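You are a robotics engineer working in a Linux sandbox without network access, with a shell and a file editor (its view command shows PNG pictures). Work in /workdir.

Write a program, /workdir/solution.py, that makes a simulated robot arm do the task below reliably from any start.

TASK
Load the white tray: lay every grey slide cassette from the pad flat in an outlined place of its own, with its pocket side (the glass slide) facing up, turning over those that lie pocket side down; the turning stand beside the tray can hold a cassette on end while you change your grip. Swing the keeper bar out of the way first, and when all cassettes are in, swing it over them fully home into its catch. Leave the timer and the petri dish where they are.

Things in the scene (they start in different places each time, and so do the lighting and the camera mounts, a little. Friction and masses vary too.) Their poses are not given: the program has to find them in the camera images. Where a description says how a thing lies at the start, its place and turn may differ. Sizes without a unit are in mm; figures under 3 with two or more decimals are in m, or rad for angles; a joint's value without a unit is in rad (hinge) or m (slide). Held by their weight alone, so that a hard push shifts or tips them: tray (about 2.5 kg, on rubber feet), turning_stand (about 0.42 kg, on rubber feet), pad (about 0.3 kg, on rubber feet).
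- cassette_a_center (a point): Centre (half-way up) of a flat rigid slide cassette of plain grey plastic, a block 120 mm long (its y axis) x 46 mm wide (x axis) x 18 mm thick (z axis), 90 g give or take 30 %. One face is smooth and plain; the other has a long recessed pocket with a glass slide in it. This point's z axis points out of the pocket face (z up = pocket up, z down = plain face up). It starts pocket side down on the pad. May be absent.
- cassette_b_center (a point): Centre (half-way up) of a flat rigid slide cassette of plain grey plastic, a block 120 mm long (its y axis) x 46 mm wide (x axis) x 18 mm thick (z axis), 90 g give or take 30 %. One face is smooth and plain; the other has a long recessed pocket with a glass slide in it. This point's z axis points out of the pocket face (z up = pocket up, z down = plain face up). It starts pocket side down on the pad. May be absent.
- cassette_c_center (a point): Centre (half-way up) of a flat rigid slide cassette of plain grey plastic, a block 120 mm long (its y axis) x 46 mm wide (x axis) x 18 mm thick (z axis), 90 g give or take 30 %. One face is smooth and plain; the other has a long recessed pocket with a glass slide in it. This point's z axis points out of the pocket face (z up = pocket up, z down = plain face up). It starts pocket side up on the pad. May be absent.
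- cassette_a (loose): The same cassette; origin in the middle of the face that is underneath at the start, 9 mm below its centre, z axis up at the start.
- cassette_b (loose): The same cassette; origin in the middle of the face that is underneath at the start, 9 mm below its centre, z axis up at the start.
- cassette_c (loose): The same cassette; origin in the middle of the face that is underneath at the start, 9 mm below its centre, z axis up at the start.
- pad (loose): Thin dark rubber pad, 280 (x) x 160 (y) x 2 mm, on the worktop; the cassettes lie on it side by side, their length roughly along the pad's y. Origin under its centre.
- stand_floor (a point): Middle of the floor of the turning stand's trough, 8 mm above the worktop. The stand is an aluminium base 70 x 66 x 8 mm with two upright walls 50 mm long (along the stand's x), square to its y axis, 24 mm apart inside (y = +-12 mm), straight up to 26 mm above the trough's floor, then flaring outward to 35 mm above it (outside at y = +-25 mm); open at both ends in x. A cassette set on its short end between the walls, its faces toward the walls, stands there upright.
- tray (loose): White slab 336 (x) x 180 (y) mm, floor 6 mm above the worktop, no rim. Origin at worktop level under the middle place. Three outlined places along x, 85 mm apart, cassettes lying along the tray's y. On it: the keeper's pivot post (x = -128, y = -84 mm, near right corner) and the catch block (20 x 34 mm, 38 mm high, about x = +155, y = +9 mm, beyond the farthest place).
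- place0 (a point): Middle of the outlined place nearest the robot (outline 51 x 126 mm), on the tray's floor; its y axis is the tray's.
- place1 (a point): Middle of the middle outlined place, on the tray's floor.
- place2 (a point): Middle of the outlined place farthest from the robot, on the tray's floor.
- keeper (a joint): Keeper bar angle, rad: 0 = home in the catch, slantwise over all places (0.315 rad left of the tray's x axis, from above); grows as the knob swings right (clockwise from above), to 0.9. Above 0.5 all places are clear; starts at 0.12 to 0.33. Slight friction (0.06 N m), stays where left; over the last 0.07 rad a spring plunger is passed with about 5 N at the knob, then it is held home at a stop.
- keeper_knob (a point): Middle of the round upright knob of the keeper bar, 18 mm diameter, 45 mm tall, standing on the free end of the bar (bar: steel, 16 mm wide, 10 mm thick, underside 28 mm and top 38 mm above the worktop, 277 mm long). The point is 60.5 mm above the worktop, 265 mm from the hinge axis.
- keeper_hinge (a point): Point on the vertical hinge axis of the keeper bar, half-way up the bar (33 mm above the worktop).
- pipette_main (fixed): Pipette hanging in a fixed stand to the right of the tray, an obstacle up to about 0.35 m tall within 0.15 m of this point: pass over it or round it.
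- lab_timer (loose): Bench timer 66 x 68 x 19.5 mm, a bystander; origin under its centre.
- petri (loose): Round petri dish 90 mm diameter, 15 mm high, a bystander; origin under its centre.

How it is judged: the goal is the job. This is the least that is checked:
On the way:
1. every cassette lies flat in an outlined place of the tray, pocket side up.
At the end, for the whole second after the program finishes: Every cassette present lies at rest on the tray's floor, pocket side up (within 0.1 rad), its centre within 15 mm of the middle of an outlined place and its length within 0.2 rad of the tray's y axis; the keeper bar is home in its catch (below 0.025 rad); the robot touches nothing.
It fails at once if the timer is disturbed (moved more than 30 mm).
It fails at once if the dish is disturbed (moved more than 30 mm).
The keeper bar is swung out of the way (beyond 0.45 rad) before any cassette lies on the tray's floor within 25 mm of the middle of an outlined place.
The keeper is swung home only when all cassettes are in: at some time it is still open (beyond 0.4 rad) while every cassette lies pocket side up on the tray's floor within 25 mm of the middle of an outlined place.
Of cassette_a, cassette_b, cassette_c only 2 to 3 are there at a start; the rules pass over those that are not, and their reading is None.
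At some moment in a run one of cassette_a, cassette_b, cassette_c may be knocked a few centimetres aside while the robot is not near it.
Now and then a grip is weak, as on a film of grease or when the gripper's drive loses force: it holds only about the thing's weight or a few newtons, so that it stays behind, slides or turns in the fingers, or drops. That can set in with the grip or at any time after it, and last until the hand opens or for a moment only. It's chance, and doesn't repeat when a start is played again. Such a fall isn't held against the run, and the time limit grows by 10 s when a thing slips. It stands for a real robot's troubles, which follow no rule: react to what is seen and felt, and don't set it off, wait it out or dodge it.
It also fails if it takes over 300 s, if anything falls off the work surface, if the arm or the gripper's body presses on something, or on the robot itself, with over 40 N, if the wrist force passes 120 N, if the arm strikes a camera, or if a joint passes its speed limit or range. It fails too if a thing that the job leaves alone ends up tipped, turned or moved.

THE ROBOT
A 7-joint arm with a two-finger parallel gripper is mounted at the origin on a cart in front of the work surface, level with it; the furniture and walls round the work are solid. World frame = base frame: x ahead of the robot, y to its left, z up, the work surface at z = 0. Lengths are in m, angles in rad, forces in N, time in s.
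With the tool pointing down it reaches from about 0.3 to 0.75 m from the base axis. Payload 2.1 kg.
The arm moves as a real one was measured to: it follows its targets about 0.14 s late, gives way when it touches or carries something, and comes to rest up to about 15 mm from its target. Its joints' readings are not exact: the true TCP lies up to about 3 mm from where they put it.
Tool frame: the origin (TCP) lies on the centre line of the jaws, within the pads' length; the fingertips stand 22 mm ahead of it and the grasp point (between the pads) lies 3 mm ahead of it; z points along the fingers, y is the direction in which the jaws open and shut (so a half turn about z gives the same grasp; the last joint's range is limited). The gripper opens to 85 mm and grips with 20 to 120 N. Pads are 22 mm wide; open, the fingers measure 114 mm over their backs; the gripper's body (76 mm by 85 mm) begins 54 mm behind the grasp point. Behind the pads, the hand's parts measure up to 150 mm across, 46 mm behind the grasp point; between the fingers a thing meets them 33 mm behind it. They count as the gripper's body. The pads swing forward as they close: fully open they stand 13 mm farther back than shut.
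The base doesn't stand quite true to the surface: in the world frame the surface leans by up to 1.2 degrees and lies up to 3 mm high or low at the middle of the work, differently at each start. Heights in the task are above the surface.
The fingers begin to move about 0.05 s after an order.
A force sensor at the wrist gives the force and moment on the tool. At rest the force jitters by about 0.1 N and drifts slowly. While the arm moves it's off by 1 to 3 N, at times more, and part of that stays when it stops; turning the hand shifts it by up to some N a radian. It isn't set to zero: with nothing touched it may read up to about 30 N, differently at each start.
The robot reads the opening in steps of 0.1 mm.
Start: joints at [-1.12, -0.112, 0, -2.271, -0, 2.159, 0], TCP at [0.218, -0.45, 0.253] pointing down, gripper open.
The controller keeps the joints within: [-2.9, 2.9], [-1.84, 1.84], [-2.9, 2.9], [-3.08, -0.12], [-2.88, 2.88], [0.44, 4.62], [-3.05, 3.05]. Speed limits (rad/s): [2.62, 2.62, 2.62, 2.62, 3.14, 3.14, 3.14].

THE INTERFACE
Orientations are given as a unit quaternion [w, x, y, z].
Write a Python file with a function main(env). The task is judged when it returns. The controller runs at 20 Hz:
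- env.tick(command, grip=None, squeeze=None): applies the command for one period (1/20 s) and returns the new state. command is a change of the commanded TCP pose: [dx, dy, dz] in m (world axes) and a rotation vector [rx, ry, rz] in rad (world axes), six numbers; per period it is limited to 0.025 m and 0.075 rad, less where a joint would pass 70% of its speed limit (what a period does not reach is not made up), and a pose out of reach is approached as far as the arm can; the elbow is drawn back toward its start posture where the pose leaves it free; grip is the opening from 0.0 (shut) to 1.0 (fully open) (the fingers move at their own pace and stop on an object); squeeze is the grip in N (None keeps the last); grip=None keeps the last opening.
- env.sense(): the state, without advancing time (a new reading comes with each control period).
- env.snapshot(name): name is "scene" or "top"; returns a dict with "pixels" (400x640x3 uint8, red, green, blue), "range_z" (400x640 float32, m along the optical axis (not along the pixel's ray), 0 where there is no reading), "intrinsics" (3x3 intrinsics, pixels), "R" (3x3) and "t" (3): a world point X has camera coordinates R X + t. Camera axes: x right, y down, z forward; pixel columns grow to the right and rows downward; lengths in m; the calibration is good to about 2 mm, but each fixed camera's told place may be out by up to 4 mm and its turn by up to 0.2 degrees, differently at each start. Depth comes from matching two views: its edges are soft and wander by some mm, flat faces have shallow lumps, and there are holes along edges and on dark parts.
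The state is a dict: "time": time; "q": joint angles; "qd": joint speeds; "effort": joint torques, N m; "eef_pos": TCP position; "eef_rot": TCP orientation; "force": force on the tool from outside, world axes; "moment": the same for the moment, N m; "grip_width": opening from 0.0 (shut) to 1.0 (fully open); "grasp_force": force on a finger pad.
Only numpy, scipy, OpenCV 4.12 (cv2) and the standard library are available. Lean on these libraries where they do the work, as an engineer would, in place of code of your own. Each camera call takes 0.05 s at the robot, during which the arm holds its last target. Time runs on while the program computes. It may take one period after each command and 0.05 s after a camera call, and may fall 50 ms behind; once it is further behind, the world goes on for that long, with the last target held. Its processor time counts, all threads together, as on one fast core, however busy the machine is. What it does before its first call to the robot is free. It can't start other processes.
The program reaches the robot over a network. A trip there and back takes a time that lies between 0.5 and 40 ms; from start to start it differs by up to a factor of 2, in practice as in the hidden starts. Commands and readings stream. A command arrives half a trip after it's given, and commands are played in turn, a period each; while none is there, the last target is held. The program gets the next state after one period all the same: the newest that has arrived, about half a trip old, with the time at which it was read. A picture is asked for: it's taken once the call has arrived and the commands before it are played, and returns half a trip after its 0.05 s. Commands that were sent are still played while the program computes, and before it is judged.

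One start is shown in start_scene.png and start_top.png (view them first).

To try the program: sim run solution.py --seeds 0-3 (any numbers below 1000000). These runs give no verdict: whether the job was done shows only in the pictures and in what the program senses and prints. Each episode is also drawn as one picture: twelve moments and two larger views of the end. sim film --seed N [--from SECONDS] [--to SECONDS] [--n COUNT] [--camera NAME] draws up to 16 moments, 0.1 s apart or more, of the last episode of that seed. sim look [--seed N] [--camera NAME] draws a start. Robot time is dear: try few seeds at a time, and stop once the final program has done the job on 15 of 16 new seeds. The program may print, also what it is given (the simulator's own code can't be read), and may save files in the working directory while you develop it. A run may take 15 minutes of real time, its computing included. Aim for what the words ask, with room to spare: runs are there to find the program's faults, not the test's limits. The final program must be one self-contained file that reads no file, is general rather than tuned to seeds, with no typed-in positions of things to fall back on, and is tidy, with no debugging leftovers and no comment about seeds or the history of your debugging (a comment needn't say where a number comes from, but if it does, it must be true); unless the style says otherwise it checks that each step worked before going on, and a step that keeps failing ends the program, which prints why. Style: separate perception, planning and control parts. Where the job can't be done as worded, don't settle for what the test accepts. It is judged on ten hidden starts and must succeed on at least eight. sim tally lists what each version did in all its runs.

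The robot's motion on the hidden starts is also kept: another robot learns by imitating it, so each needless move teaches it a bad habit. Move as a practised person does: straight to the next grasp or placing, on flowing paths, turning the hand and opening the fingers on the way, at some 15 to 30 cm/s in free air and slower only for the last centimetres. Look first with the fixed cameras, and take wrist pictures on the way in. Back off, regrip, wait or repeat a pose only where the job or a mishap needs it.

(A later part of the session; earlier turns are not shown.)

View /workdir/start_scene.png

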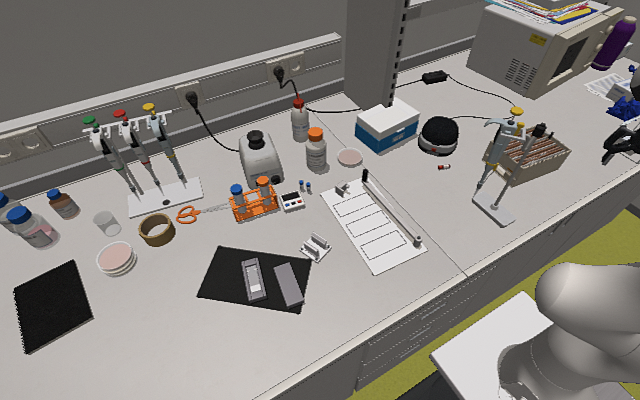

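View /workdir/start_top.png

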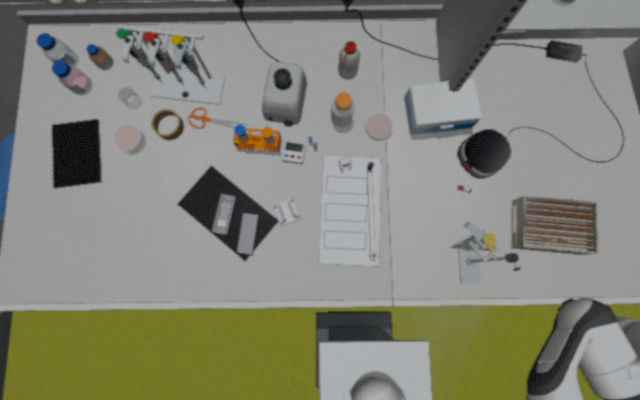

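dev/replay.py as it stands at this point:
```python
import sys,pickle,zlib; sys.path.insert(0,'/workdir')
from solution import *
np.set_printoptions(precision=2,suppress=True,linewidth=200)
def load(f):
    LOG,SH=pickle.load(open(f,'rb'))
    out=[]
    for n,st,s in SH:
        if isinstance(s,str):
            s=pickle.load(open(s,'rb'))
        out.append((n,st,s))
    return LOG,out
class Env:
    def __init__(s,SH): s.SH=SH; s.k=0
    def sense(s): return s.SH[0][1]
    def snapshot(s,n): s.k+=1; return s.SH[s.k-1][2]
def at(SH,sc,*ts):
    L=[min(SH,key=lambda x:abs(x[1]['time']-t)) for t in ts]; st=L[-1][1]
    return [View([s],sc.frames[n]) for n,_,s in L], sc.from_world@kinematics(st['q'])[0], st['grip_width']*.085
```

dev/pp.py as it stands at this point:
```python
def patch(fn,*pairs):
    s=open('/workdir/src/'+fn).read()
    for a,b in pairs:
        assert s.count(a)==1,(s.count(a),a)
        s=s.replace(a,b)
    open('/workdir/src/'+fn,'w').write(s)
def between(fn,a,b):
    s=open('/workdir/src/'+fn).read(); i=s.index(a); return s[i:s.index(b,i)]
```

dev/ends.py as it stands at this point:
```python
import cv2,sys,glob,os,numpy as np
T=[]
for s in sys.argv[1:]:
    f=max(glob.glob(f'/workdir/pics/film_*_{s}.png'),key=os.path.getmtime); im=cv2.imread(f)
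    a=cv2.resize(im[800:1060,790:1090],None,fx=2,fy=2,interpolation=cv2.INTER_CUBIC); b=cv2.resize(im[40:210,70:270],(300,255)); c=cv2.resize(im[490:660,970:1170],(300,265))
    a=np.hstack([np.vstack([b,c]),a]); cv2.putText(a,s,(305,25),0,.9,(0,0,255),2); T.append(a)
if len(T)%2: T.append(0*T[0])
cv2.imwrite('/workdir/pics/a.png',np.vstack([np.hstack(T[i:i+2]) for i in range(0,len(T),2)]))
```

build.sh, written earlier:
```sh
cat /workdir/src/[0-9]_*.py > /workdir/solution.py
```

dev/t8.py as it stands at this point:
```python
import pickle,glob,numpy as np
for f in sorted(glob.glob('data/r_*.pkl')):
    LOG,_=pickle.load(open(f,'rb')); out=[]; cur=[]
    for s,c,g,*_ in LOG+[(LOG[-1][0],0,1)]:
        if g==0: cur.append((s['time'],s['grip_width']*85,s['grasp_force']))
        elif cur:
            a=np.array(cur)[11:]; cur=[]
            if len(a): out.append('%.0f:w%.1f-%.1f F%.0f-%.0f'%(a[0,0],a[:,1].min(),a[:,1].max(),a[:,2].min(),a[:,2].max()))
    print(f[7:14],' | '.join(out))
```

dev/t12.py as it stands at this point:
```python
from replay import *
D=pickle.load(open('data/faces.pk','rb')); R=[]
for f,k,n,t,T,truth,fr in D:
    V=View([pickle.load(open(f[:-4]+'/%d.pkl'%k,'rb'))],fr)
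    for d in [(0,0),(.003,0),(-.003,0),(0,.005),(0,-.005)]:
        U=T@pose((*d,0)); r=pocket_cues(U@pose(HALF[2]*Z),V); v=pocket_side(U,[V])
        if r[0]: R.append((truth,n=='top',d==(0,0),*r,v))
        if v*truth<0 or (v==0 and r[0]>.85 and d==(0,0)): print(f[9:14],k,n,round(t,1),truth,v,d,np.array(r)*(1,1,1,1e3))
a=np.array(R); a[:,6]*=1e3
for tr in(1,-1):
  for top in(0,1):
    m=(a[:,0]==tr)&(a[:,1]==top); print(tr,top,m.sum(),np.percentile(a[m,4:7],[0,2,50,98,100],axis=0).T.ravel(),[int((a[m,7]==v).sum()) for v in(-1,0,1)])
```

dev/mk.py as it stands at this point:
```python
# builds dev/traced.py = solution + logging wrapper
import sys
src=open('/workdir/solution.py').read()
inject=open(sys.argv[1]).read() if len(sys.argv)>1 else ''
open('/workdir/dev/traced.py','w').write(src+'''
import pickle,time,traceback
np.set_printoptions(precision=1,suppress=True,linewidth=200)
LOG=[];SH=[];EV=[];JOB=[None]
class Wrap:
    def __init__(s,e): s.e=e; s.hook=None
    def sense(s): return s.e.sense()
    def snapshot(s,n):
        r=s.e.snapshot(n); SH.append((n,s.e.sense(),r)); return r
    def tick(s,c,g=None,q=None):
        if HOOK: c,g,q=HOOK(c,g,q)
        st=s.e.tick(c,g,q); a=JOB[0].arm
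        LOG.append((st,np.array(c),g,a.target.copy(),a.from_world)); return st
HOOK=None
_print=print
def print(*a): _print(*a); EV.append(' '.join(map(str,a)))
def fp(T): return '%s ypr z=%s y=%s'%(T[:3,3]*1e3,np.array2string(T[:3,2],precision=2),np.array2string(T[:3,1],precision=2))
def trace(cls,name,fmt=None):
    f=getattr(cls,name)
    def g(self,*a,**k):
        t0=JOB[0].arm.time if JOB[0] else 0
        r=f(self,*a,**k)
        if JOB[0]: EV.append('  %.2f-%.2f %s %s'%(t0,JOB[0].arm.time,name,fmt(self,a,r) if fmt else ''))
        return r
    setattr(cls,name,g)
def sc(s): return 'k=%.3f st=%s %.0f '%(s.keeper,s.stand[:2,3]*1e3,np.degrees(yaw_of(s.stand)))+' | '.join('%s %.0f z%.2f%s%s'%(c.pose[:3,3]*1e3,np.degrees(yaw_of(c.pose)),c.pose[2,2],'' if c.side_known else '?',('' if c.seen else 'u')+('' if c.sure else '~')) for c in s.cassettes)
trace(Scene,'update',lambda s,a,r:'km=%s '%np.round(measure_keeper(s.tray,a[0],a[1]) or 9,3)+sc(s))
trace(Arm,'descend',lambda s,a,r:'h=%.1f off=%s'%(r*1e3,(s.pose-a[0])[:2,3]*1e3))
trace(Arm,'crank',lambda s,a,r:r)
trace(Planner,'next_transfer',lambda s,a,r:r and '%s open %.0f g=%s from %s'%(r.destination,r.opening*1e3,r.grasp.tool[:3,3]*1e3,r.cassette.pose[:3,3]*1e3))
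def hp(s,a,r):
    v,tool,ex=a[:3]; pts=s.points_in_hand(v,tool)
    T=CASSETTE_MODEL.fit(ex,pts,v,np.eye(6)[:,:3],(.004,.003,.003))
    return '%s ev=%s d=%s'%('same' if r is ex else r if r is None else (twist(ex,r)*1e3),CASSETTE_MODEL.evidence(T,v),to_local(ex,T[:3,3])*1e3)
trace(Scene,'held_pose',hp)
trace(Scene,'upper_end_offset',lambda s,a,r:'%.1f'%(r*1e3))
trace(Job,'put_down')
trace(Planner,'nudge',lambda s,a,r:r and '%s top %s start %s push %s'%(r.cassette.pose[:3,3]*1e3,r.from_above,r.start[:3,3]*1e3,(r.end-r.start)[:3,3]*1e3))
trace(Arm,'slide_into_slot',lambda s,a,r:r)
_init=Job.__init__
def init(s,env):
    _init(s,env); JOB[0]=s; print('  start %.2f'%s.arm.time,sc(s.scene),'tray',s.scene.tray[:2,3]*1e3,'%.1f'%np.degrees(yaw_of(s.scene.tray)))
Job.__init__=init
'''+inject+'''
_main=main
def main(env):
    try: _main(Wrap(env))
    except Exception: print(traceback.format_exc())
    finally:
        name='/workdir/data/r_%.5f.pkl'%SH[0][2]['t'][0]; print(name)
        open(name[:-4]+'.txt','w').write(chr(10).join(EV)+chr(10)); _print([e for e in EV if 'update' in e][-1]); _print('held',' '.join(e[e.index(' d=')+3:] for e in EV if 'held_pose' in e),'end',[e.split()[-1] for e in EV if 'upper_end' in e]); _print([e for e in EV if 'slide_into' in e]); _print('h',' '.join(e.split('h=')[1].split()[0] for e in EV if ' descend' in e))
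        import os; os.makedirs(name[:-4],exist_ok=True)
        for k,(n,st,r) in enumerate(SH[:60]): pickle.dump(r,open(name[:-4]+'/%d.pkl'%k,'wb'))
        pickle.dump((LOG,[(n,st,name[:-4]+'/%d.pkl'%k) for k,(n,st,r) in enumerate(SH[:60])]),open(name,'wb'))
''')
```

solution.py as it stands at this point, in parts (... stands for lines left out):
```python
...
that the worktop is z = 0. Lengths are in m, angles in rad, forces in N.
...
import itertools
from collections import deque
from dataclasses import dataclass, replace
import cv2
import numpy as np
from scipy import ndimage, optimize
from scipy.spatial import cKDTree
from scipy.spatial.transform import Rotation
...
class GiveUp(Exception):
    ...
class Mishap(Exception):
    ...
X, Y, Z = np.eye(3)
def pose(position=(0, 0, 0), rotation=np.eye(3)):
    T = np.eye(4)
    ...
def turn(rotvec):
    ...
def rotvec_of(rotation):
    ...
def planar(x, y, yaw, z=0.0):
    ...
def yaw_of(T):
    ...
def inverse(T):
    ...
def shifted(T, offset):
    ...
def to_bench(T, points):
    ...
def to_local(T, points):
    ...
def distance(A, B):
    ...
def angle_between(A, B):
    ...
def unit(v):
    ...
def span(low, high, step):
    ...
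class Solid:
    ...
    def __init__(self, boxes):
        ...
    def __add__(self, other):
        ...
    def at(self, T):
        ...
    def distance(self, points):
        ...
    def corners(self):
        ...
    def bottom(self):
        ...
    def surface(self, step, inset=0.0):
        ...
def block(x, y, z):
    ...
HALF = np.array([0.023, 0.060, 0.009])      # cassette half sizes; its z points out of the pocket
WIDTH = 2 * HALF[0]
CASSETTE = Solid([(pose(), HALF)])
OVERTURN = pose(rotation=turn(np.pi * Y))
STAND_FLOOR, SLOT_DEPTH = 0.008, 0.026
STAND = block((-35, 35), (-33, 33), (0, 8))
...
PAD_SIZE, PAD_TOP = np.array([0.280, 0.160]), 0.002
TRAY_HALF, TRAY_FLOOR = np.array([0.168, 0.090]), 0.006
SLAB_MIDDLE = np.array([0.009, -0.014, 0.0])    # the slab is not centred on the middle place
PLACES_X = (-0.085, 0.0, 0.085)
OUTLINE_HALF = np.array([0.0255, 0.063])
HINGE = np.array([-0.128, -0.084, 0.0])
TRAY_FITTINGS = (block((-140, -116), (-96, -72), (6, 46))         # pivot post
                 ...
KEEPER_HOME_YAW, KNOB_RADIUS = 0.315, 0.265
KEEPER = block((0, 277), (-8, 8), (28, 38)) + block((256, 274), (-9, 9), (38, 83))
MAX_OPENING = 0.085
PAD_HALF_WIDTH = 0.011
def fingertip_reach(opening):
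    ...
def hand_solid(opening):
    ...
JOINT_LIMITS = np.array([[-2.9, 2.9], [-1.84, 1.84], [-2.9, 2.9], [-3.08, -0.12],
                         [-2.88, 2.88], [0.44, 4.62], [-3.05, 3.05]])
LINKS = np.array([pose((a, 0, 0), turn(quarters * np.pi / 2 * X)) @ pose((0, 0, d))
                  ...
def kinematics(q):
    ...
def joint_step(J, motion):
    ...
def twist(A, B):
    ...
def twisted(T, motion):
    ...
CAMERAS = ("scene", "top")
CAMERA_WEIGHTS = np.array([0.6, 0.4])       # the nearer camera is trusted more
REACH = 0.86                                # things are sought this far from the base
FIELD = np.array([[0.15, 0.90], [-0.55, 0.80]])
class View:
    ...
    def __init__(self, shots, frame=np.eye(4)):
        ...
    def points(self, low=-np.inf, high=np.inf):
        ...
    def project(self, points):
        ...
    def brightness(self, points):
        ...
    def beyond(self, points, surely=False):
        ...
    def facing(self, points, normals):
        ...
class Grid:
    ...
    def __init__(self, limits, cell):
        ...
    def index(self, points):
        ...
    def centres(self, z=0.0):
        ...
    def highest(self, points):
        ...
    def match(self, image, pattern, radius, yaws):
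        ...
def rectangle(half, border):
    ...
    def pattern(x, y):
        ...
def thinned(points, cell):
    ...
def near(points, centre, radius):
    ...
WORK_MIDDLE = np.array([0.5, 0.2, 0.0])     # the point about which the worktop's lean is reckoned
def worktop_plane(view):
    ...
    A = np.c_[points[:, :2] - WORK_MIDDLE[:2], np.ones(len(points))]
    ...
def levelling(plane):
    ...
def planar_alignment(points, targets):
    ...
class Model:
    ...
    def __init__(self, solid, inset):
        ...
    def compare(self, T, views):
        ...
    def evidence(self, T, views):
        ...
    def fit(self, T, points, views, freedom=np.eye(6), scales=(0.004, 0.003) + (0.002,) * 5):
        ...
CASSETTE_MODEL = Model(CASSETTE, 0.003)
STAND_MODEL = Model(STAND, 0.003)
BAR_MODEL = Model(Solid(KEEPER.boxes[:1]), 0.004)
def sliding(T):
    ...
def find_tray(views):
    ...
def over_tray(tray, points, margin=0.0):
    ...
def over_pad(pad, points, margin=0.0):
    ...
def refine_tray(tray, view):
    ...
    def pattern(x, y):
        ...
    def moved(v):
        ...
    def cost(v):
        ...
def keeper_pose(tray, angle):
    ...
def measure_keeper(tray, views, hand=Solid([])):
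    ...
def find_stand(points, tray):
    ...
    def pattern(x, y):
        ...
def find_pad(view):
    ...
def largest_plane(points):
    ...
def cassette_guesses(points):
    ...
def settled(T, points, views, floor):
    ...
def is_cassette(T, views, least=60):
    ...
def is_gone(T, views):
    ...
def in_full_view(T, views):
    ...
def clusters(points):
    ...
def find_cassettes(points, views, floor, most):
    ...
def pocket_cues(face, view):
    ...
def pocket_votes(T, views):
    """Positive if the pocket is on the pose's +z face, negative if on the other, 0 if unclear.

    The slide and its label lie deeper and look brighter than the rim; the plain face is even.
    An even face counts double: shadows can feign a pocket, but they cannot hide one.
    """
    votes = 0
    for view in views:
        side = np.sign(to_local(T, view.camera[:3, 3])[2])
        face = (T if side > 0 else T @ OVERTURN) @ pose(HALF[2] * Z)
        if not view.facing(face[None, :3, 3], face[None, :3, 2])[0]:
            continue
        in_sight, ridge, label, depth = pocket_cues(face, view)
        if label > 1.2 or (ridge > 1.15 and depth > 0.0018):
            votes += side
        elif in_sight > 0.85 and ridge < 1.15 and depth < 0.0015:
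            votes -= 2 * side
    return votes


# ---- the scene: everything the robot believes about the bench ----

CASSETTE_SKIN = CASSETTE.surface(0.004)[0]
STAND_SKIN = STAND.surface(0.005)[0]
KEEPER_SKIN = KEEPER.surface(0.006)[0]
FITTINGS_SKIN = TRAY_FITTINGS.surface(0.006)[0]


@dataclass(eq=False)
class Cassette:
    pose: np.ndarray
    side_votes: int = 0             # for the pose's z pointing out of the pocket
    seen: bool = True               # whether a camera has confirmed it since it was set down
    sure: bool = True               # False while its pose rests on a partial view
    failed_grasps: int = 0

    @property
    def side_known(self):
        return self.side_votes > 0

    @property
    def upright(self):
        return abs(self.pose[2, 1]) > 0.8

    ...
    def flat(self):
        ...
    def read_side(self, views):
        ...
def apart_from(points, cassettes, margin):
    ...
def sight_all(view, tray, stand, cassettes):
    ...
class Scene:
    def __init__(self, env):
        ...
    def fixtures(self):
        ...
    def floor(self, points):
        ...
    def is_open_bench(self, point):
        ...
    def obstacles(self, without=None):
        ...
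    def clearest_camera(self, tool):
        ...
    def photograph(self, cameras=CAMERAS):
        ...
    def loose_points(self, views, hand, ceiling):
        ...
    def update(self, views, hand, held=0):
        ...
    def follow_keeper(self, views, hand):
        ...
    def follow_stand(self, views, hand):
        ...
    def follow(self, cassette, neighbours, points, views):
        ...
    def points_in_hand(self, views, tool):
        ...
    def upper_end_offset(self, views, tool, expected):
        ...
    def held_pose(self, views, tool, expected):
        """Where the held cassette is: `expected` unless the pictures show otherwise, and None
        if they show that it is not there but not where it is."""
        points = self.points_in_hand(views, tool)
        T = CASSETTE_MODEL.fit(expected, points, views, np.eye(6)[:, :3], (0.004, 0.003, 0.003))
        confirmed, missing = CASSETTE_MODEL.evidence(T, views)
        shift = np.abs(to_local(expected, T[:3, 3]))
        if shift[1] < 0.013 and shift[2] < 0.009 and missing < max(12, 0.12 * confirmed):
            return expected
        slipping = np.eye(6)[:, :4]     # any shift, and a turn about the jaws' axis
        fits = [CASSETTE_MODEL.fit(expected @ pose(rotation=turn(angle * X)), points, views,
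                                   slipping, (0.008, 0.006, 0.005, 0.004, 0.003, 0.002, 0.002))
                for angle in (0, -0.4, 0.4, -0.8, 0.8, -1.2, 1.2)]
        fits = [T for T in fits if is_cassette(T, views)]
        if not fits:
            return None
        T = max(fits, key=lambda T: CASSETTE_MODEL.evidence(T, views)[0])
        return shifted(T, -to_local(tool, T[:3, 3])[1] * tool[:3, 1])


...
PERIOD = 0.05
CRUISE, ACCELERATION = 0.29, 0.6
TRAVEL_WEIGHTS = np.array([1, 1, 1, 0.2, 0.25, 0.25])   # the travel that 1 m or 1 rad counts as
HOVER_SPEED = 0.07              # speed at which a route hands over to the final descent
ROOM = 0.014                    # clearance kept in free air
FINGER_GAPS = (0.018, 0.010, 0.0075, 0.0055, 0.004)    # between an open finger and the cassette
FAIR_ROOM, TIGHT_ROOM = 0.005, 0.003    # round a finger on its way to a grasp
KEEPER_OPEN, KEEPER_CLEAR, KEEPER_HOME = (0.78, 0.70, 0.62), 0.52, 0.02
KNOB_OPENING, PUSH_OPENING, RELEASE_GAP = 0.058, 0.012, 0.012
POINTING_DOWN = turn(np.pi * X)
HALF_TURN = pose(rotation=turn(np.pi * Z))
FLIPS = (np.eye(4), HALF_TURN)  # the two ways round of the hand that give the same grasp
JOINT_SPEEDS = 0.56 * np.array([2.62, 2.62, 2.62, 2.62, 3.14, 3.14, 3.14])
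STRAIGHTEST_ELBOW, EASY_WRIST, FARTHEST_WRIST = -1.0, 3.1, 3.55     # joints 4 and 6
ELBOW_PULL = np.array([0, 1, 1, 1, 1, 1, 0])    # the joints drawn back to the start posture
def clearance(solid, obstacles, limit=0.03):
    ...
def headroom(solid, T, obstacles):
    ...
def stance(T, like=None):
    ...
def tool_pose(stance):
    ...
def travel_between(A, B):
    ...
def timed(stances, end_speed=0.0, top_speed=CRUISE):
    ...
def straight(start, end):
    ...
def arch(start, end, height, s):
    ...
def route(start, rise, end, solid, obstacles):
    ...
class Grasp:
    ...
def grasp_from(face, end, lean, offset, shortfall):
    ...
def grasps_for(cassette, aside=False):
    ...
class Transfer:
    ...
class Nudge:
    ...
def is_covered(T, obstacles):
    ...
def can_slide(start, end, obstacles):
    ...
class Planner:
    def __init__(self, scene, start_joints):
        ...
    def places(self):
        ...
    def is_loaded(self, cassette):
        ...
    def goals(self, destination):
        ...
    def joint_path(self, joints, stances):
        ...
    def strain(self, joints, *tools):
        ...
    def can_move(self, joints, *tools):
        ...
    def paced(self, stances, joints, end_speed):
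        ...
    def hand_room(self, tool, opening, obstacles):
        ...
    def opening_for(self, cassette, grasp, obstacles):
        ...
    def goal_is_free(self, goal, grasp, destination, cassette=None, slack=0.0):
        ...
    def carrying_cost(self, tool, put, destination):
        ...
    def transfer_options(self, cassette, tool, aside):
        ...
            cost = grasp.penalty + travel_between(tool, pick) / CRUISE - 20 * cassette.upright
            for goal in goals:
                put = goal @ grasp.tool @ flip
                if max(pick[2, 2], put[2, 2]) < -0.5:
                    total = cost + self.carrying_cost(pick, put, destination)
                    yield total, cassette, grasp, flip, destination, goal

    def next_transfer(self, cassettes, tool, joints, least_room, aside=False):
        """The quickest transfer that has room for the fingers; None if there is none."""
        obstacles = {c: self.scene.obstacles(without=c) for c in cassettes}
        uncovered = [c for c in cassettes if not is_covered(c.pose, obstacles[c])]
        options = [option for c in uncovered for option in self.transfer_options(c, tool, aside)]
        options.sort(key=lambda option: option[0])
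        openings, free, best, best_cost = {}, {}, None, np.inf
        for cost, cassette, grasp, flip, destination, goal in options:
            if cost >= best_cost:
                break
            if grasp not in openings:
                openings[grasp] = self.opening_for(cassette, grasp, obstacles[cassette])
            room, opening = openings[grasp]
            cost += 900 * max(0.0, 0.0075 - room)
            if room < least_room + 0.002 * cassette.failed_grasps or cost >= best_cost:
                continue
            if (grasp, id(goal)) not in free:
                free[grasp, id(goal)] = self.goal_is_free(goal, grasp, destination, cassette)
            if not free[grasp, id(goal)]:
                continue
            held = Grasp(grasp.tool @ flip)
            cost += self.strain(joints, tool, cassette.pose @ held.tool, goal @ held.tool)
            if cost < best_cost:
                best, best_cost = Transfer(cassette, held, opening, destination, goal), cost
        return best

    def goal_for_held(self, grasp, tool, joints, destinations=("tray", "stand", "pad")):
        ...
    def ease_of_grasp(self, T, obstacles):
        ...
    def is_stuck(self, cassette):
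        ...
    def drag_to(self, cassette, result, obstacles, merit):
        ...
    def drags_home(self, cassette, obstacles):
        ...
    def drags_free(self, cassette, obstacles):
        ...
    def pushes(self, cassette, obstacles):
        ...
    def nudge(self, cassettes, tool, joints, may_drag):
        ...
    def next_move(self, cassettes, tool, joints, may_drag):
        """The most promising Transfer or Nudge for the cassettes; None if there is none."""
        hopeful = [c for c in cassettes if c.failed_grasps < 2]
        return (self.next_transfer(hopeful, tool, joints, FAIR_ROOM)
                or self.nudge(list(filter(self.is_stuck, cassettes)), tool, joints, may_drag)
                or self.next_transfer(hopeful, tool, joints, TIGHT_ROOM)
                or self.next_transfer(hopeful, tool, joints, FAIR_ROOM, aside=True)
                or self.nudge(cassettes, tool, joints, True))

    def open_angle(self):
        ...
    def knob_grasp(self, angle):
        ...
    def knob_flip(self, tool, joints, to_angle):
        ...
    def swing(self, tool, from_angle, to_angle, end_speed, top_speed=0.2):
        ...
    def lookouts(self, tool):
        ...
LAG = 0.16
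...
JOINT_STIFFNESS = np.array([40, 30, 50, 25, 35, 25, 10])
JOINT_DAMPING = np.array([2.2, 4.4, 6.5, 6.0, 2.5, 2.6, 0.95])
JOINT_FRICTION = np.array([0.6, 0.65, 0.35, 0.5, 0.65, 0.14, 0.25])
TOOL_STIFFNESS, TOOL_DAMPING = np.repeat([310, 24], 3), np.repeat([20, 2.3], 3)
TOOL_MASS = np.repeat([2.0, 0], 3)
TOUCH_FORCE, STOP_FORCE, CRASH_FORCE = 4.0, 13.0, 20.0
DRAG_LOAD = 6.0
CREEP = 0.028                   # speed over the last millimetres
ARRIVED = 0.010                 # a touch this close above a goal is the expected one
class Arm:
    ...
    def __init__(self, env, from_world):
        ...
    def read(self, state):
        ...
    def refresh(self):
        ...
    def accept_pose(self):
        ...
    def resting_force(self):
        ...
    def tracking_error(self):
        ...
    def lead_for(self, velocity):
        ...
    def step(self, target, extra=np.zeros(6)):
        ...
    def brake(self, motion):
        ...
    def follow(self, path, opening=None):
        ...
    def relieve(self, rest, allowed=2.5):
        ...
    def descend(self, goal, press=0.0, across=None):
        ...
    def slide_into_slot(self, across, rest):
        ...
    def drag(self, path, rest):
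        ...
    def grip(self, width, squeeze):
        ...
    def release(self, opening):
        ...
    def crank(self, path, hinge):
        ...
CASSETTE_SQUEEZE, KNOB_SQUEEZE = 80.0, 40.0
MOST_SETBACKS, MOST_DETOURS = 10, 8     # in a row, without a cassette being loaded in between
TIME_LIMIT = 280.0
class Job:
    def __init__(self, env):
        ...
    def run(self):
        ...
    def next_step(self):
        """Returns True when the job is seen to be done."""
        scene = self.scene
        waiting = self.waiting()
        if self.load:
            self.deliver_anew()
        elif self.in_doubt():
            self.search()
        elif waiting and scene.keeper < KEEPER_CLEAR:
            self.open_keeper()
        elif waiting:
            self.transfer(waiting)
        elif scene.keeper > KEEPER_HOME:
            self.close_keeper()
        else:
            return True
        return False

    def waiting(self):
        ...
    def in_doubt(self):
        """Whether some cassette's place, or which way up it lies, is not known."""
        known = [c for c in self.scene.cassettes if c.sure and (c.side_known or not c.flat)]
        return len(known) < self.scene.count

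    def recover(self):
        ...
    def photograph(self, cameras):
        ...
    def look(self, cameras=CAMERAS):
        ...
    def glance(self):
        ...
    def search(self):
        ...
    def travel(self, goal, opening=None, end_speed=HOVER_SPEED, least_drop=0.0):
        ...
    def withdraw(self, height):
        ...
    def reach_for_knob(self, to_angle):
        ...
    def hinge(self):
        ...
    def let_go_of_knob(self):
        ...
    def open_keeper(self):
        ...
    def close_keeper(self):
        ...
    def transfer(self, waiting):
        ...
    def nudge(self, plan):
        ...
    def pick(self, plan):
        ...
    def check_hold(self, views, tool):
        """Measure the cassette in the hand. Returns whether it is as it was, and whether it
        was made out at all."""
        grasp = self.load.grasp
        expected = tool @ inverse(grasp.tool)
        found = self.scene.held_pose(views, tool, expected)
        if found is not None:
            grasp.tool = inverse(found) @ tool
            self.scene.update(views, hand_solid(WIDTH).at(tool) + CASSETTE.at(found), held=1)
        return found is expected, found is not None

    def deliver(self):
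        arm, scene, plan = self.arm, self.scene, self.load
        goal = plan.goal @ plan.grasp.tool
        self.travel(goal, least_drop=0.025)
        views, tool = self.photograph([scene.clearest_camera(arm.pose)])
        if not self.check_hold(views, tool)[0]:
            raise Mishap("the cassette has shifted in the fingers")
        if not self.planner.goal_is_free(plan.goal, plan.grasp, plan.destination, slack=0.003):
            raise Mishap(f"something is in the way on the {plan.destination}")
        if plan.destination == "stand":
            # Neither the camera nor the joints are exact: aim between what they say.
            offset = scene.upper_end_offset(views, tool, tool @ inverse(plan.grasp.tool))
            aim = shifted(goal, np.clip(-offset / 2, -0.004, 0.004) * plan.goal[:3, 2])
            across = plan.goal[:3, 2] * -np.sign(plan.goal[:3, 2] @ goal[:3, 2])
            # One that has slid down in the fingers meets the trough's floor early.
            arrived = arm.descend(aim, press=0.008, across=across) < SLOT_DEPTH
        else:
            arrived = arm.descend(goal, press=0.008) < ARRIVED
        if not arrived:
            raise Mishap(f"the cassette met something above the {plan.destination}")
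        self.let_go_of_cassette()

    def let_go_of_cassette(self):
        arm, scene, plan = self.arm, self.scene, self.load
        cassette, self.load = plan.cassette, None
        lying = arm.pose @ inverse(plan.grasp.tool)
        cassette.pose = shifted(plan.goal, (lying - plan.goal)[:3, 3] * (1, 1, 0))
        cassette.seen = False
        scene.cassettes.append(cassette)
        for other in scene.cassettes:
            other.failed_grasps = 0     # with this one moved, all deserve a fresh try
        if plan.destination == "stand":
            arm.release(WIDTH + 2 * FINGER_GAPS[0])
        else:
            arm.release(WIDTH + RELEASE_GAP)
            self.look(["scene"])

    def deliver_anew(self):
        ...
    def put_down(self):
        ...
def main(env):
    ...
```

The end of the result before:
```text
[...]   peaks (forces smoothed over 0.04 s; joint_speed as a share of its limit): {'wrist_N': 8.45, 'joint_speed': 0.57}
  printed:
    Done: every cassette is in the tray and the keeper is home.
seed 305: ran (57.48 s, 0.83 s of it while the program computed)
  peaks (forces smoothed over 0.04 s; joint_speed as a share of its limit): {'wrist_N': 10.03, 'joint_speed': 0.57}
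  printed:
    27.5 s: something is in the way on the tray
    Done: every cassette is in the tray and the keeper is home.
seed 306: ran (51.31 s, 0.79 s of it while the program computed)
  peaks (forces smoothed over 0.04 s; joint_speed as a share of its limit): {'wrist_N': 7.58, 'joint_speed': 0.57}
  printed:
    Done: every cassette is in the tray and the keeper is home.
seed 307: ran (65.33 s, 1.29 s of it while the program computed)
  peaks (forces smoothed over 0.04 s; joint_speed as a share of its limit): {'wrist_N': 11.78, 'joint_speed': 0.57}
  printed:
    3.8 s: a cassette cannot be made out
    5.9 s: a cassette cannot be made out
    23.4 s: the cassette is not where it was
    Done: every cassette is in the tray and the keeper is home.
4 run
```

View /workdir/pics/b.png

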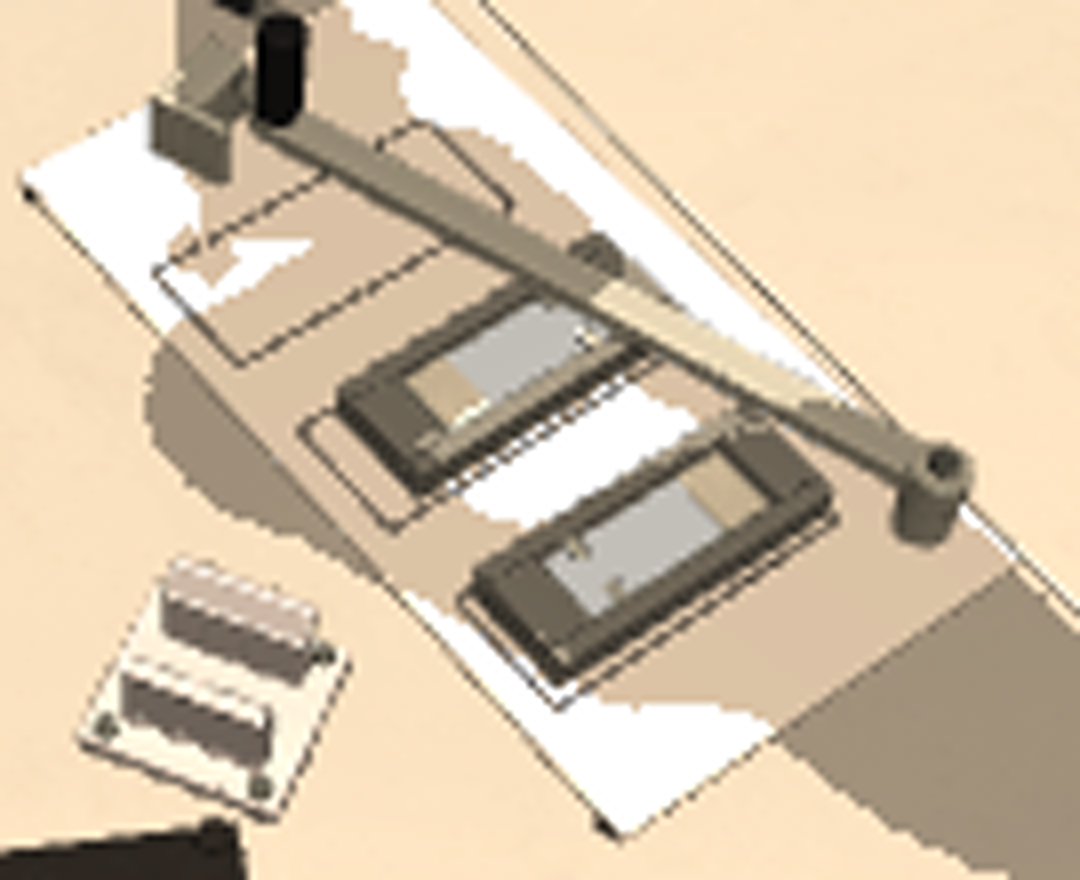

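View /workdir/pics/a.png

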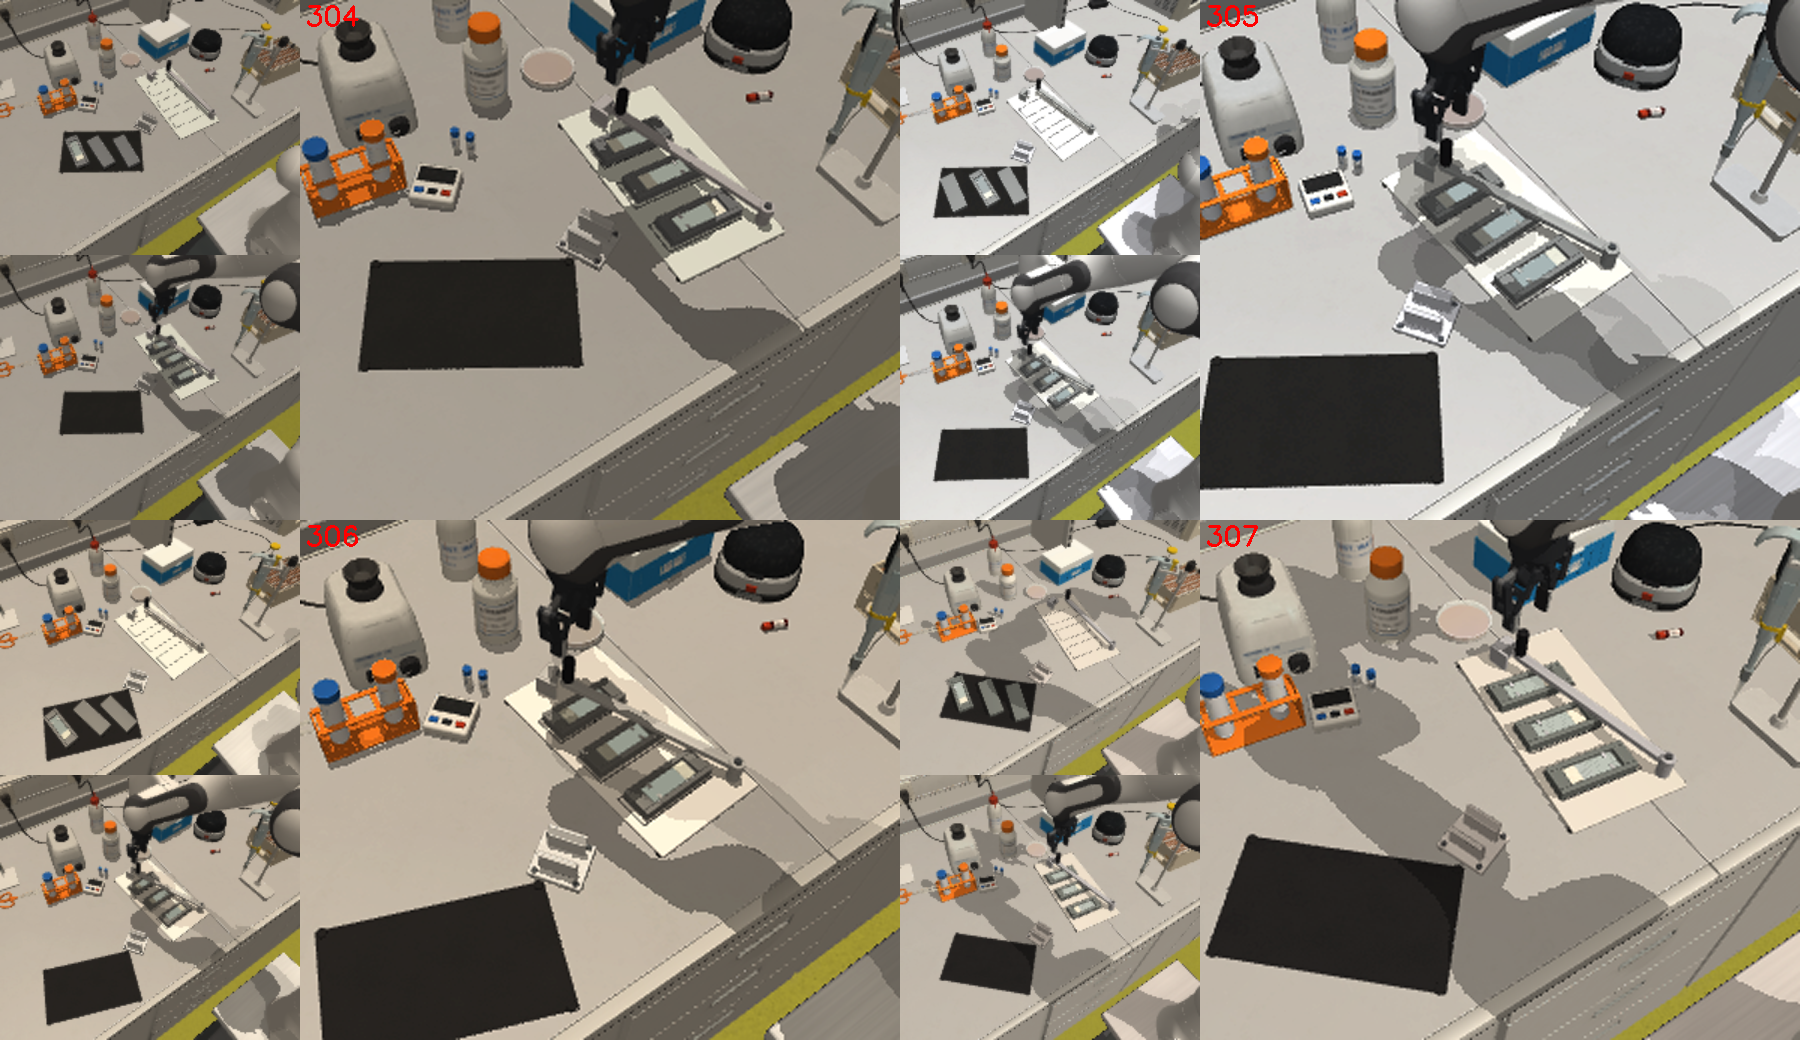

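```bash
cd /workdir && export OMP_NUM_THREADS=1 OPENBLAS_NUM_THREADS=1 && cat > dev/t15.py <<'E'
from replay import *
import glob
def edge_y(V,tray,x0):
    # far end of the top face, and foot of the near end, from the grey picture
    xs=span(-.014,.014,.004); ys=span(-.02,.02,.0005)
    def prof(y0,z): 
        P=np.dstack([*np.meshgrid(xs+x0,ys+y0),np.full((len(ys),len(xs)),z)]); return np.log(np.median(V.brightness(to_bench(tray,P)),1)+5), np.nanmin(V.beyond(to_bench(tray,P)))
    p,b=prof(-.06,.024); g=-ndimage.gaussian_filter1d(p,2,order=1); ok=np.exp(p[:20]).mean()>1.2*np.exp(p).min()
    g[ys>.013]=0
    return ys[g.argmax()] if b>-.02 and g.max()>.03 else np.nan
R=[]
for f in sorted(glob.glob('data/r_*.pkl')):
    LOG,SH=load(f); sc=Scene(Env(SH)); T=np.array([l[0]['time'] for l in LOG]); txt=open(f[:-4]+'.txt').read().split('\n')
    tray=refine_tray(sc.tray,View([SH[0][2],SH[1][2]],sc.frames['scene'])); plan=None
    for i,l in enumerate(txt):
        if 'next_transfer' in l and 'None' not in l: plan=l
        if 'held_pose same' not in l or 'tray' not in plan or 'descend' not in txt[i+2]: continue
        t=float(l.split('-')[0]); d=np.array(l.split('d=[')[1][:-1].split(),float); t2=float(txt[i+2].split('-')[1].split()[0]); h=float(txt[i+2].split('h=')[1].split()[0])
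        g=np.array(plan.split('g=[')[1].split(']')[0].split(),float); cam=min(SH,key=lambda s:abs(s[1]['time']-t))[0]
        u=txt[i+3]
        if 'update' not in u: continue
        last=u.split('|')[-1] if '|' in u else u.split('] ',1)[1].split(' ',1)[1]
        pos=np.array(last.split('[')[-1].split(']')[0].split(),float)/1e3; yaw=float(last.split(']')[-1].split()[0])
        x0=min(PLACES_X,key=lambda x:abs(x-to_local(tray,pos)[0])); sgn=np.sign(np.cos(np.radians(yaw)))
        e=[edge_y(View([s],sc.frames[n]),tray,x0) for n,st,s in SH if n=='scene' and st['time']>t2+1]; e=[v for v in e if np.isfinite(v)][:3]
        if not e or np.ptp(e)>.003: continue
        flip=from_stand='68. ]' in plan
        R.append((d[1]*sgn,np.median(e)*1e3,h,flip,cam=='top',to_local(tray,pos)[1]*1e3))
a=np.array(R); print(a[np.argsort(a[:,0])].round(1)); print(np.corrcoef(a[:,0],a[:,1])[0,1],np.polyfit(a[:,0],a[:,1],1),a[:,1].std(),a[:,1].mean(),(a[:,1]-np.polyval(np.polyfit(a[:,0],a[:,1],1),a[:,0])).std())
E
python3 dev/t15.py; cat > dev/t16.py <<'E'
from replay import *
D=pickle.load(open('data/faces.pk','rb')); R=[]
for f,k,n,t,T,truth,fr in D:
    try: V=View([pickle.load(open(f[:-4]+'/%d.pkl'%k,'rb'))],fr)
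    except Exception: continue
    if not is_cassette(T,[V]) or f[9:14] in('45431','46049','46903'): continue
    for d in [(0,0),(.003,0),(-.003,0),(0,.005),(0,-.005)]:
        r=pocket_cues(T@pose((*d,HALF[2])),V)
        if r[0]>.85: R.append((truth,*r))
a=np.array(R)
for tr in (1,-1):
    b=a[(a[:,0]==tr)&(a[:,2]>=1.15)]
    print(tr,(a[:,0]==tr).sum(),len(b),[(L,d,int(((b[:,3]<L)&(b[:,4]<d)).sum())) for L in(1.04,1.06,1.1) for d in(.0005,.001,.0015)])
E
python3 dev/t16.py
```

```text
1 1424 1424 [(1.04, 0.0005, 0), (1.04, 0.001, 0), (1.04, 0.0015, 0), (1.06, 0.0005, 0), (1.06, 0.001, 0), (1.06, 0.0015, 0), (1.1, 0.0005, 0), (1.1, 0.001, 0), (1.1, 0.0015, 0)]
-1 925 31 [(1.04, 0.0005, 21), (1.04, 0.001, 22), (1.04, 0.0015, 24), (1.06, 0.0005, 21), (1.06, 0.001, 22), (1.06, 0.0015, 24), (1.1, 0.0005, 21), (1.1, 0.001, 22), (1.1, 0.0015, 24)]
Traceback (most recent call last):
  File "/workdir/dev/t15.py", line 13, in <module>
    LOG,SH=load(f); sc=Scene(Env(SH)); T=np.array([l[0]['time'] for l in LOG]); txt=open(f[:-4]+'.txt').read().split('\n')
                                                                                    ~~~~^^^^^^^^^^^^^^^
FileNotFoundError: [Errno 2] No such file or directory: 'data/r_0.44656.txt'
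```

```bash
cd /workdir && export OMP_NUM_THREADS=1 OPENBLAS_NUM_THREADS=1 && sed -i "s/^for f in sorted(glob.glob('data\/r_\*.pkl')):/for f in [x[:-4]+'.pkl' for x in sorted(glob.glob('data\/r_*.txt'))]:/" dev/t15.py && python3 dev/t15.py
```

```text
[[-8.3 -3.  -1.3  0.   0.   0.4]
 [-7.6 -1.   0.4  0.   0.   0.3]
 [-7.3  5.5 -1.1  0.   0.   0.4]
 [-6.9 -1.2 -0.3  0.   0.   1.3]
 [-5.7  0.  -1.6  0.   0.   0.1]
 [-5.   0.  -1.1  0.   0.  -0.6]
 [-4.7  0.  -2.3  0.   0.  -1.9]
 [-4.4  2.5 -0.5  0.   0.   0.2]
 [-4.2  3.  -1.2  0.   0.  -0.4]
 [-3.7  1.5 -0.1  0.   0.   0.5]
 [-2.6  3.  -0.4  0.   0.   0.3]
 [-2.3  1.5 -1.   0.   0.   0.1]
 [-1.7 -2.3 -6.2  1.   1.  -1.5]
 [-1.5  4.  -1.6  0.   0.   0.5]
 [-1.4 -0.5 -0.6  1.   1.  -2.2]
 [-1.3  4.  -0.9  0.   0.   0.4]
 [-0.5  0.  -3.2  1.   1.  -1.4]
 [-0.1  2.5 -1.   0.   0.  -0.3]
 [-0.  -1.  -3.7  1.   1.  -1.1]
 [ 0.8  2.5  0.1  0.   0.  -0.7]
 [ 0.8  0.3 -4.1  1.   1.  -1.9]
 [ 0.9  1.  -3.2  1.   1.  -1.7]
 [ 1.   0.  -5.   1.   1.  -0.8]
 [ 1.1  2.5 -0.1  0.   0.  -1.1]
 [ 1.3  3.  -0.5  0.   0.  -0.5]
 [ 1.6  0.8 -1.4  1.   1.  -0.6]
 [ 2.   2.5  0.   1.   1.  -1. ]
 [ 3.   7.5 -0.1  0.   0.   0.6]
 [ 3.2  1.5  0.1  1.   1.  -1.2]
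 [ 3.8 -1.  -1.   1.   1.  -1.8]
 [ 3.8  6.  -1.2  0.   0.   0.1]
 [ 7.7  7.   0.6  1.   1.  -0.5]
 [ 8.7  5.2  3.6  1.   1.  -1.7]]
0.4829162941649199 [0.3  2.01] 2.565755983121144 1.7348484848484849 2.246746610830154
```

```bash
cd /workdir && export OMP_NUM_THREADS=1 OPENBLAS_NUM_THREADS=1 && cat > /tmp/p.py <<'E'
import sys; sys.path.insert(0,'/workdir/dev')
from pp import *
patch('2_perception.py',
('''            votes -= 2 * side
''','''            votes -= 2 * side
        elif in_sight > 0.85 and label < 1.06 and depth < 0.001:     # plain, with a shadow on it
            votes -= side
'''),
('''        """Where the held cassette is: `expected` unless the pictures show otherwise, and None
        if they show that it is not there but not where it is."""''','''        """Where the held cassette is (None if the pictures do not show), and whether it has
        slipped. A small shift along its length is partly the camera's error, and half believed."""'''),
('''        shift = np.abs(to_local(expected, T[:3, 3]))
        if shift[1] < 0.013 and shift[2] < 0.009 and missing < max(12, 0.12 * confirmed):
            return expected
''','''        _, along, deep = to_local(expected, T[:3, 3])
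        if abs(along) < 0.013 and abs(deep) < 0.009 and missing < max(12, 0.12 * confirmed):
            return expected @ pose(along / 2 * Y), False
'''),
('''        if not fits:
            return None
''','''        if not fits:
            return None, True
'''),
('* tool[:3, 1])\n','* tool[:3, 1]), True\n'))
patch('5_job.py',
('''        """Measure the cassette in the hand. Returns whether it is as it was, and whether it
        was made out at all."""
        grasp = self.load.grasp
        expected = tool @ inverse(grasp.tool)
        found = self.scene.held_pose(views, tool, expected)
''','''        """Measure the cassette in the hand. Returns whether it has slipped, and whether it
        was made out at all."""
        grasp = self.load.grasp
        found, slipped = self.scene.held_pose(views, tool, tool @ inverse(grasp.tool))
'''),
('return found is expected, found is not None','return slipped, found is not None'),
('''        goal = plan.goal @ plan.grasp.tool
        self.travel(goal, least_drop=0.025)
''','''        self.travel(plan.goal @ plan.grasp.tool, least_drop=0.025)
'''),
('if not self.check_hold(views, tool)[0]:','if self.check_hold(views, tool)[0]:'),
('''        if plan.destination == "stand":
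            # Neither''','''        goal = plan.goal @ plan.grasp.tool
        if plan.destination == "stand":
            # Neither'''),
('''        waiting = self.waiting()
        if self.load:
            self.deliver_anew()
        elif self.in_doubt():
            self.search()
        elif waiting and scene.keeper < KEEPER_CLEAR:
            self.open_keeper()
''','''        waiting = self.waiting()
        surely_waiting = any(c.side_known or not over_tray(scene.tray, c.pose[:3, 3])
                             for c in waiting if c.sure)
        if self.load:
            self.deliver_anew()
        elif surely_waiting and scene.keeper < KEEPER_CLEAR:
            self.open_keeper()
        elif self.in_doubt():
            self.search()
        elif waiting and scene.keeper < KEEPER_CLEAR:
            self.open_keeper()
'''.replace('''        elif waiting and scene.keeper < KEEPER_CLEAR:
            self.open_keeper()
''','').replace('c.side_known or not over_tray(scene.tray, c.pose[:3, 3])\n                             for c in waiting if c.sure)','c.known or not over_tray(scene.tray, c.pose[:3, 3]) for c in waiting)')),
('''        """Whether some cassette's place, or which way up it lies, is not known."""
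        known = [c for c in self.scene.cassettes if c.sure and (c.side_known or not c.flat)]
        return len(known) < self.scene.count
''','''        return sum(c.known for c in self.scene.cassettes) < self.scene.count
'''))
patch('2_perception.py',('''    @property
    def upright(self):''','''    @property
    def known(self):
        """Whether its place is sure and, if it lies flat, also which way up."""
        return self.sure and (self.side_known or not self.flat)

    @property
    def upright(self):'''))
s=open('/workdir/dev/mk.py').read()
s=s.replace("'same' if r is ex else r if r is None else (twist(ex,r)*1e3)","'same' if not r[1] else r[0] if r[0] is None else (twist(ex,r[0])*1e3)")
open('/workdir/dev/mk.py','w').write(s)
E
python3 /tmp/p.py && sh dev/build.sh && awk 'length>100{print FILENAME": "FNR": "$0}' solution.py; sed -n '/^class Job/,/# ---- looking/p' solution.py; python3 dev/mk.py; (sim run dev/traced.py --seeds 307; sim run dev/traced.py --seeds 302) | grep -v drawn; python3 dev/ends.py 302 307
```

View /workdir/pics/a.png

```text
class Job:
    def __init__(self, env):
        self.scene = Scene(env)
        self.arm = Arm(env, self.scene.from_world)
        self.planner = Planner(self.scene, self.arm.joints)
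        self.load = None        # the Transfer whose cassette is in the hand
        self.knob_opening = KNOB_OPENING
        self.detours = 0        # moves that only make a cassette easier to grasp

    def run(self):
        """Do whatever the scene needs next, until it needs nothing."""
        setbacks, most_loaded = 0, 0
        while self.arm.time < TIME_LIMIT:
            try:
                if self.next_step():
                    return
            except Mishap as mishap:
                setbacks += 1
                print(f"{self.arm.time:.1f} s: {mishap}")
                if setbacks >= MOST_SETBACKS:
                    raise GiveUp(f"too many setbacks in a row, the last: {mishap}") from None
                self.recover()
            loaded = sum(map(self.planner.is_loaded, self.scene.cassettes))
            if loaded > most_loaded:
                setbacks, self.detours, most_loaded = 0, 0, loaded
        raise GiveUp("time ran out")

    def next_step(self):
        """Returns True when the job is seen to be done."""
        scene = self.scene
        waiting = self.waiting()
        surely_waiting = any(c.known or not over_tray(scene.tray, c.pose[:3, 3]) for c in waiting)
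        if self.load:
            self.deliver_anew()
        elif surely_waiting and scene.keeper < KEEPER_CLEAR:
            self.open_keeper()
        elif self.in_doubt():
            self.search()
        elif waiting:
            self.transfer(waiting)
        elif scene.keeper > KEEPER_HOME:
            self.close_keeper()
        else:
            return True
        return False

    def waiting(self):
        return [c for c in self.scene.cassettes if not self.planner.is_loaded(c)]

    def in_doubt(self):
        return sum(c.known for c in self.scene.cassettes) < self.scene.count

    def recover(self):
        arm = self.arm
        if self.load and arm.held_width:
            return
        self.load = None
        if arm.opening_order == 0:
            arm.release(arm.opening + RELEASE_GAP)
        self.look()

    # ---- looking ----
seed 307: ran (60.7 s, 1.38 s of it while the program computed)
  peaks (forces smoothed over 0.04 s; joint_speed as a share of its limit): {'wrist_N': 11.67, 'joint_speed': 0.57}
  printed:
      start 0.53 k=0.186 st=[441.9 184.1] 24 [393.5 300.4  11. ] -103 z-1.00 | [449.9 364.7  11. ] -98 z-1.00 | [510.  442.4  11. ] 83 z1.00 tray [536.6 -27.9] -6.8
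    13.6 s: the cassette has shifted in the fingers
    17.5 s: the cassette is not where it was
    46.3 s: the cassette is not where it was
    Done: every cassette is in the tray and the keeper is home.
    /workdir/data/r_0.44901.pkl
      59.27-59.27 update km=-0.007 k=-0.007 st=[441.9 184.1] 24 [451.5 -17.6  15. ] -7 z1.00 | [615.1 -30.8  15. ] 174 z1.00 | [536.5 -28.1  15. ] -7 z1.00
    held [  0.    2.  -10.9] [-0.4  4.4 -7.4] [-1.2 -1.1 -7.2] [-2.3  7.   1.4] [-3.1 -2.2 -1.9] [ 3.5 -2.7 -2.8] [ 2.1 -1.1 -5.8] [-2.4  3.8 -1. ] end ['-6.6', '-7.1']
    []
    h 0.9 1.3 -1.6 1.5 -0.9 1.0 0.5 1.1 0.8 1.2 0.6 0.7 -0.9 0.1
1 run
seed 302: ran (46.42 s, 0.7 s of it while the program computed)
  peaks (forces smoothed over 0.04 s; joint_speed as a share of its limit): {'wrist_N': 8.96, 'joint_speed': 0.57}
  printed:
      start 0.59 k=0.175 st=[482.1 202.2] 34 [469.4 457.2  11. ] -90 z-1.00 | [433.6 375.8  11. ] -89 z-1.00 tray [532.7  54.5] 2.9
    Done: every cassette is in the tray and the keeper is home.
    /workdir/data/r_0.46196.pkl
      45.06-45.06 update km=0.002 k=0.002 st=[482.1 202.2] 34 [533.4  53.6  15. ] -177 z1.00 | [447.9  49.7  15. ] 3 z1.00
    held [ 4.4  1.1 -0.7] [ 2.4 -0.4 -3.2] [-3.9  0.5  0.6] [-2.  -0.2 -1.3] end ['-0.3', '0.0']
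    ['  29.23-29.83 slide_into_slot True']
    h 1.1 0.9 -0.2 0.7 -0.8 1.1 -1.7 0.6 -1.9 0.7
1 run
```

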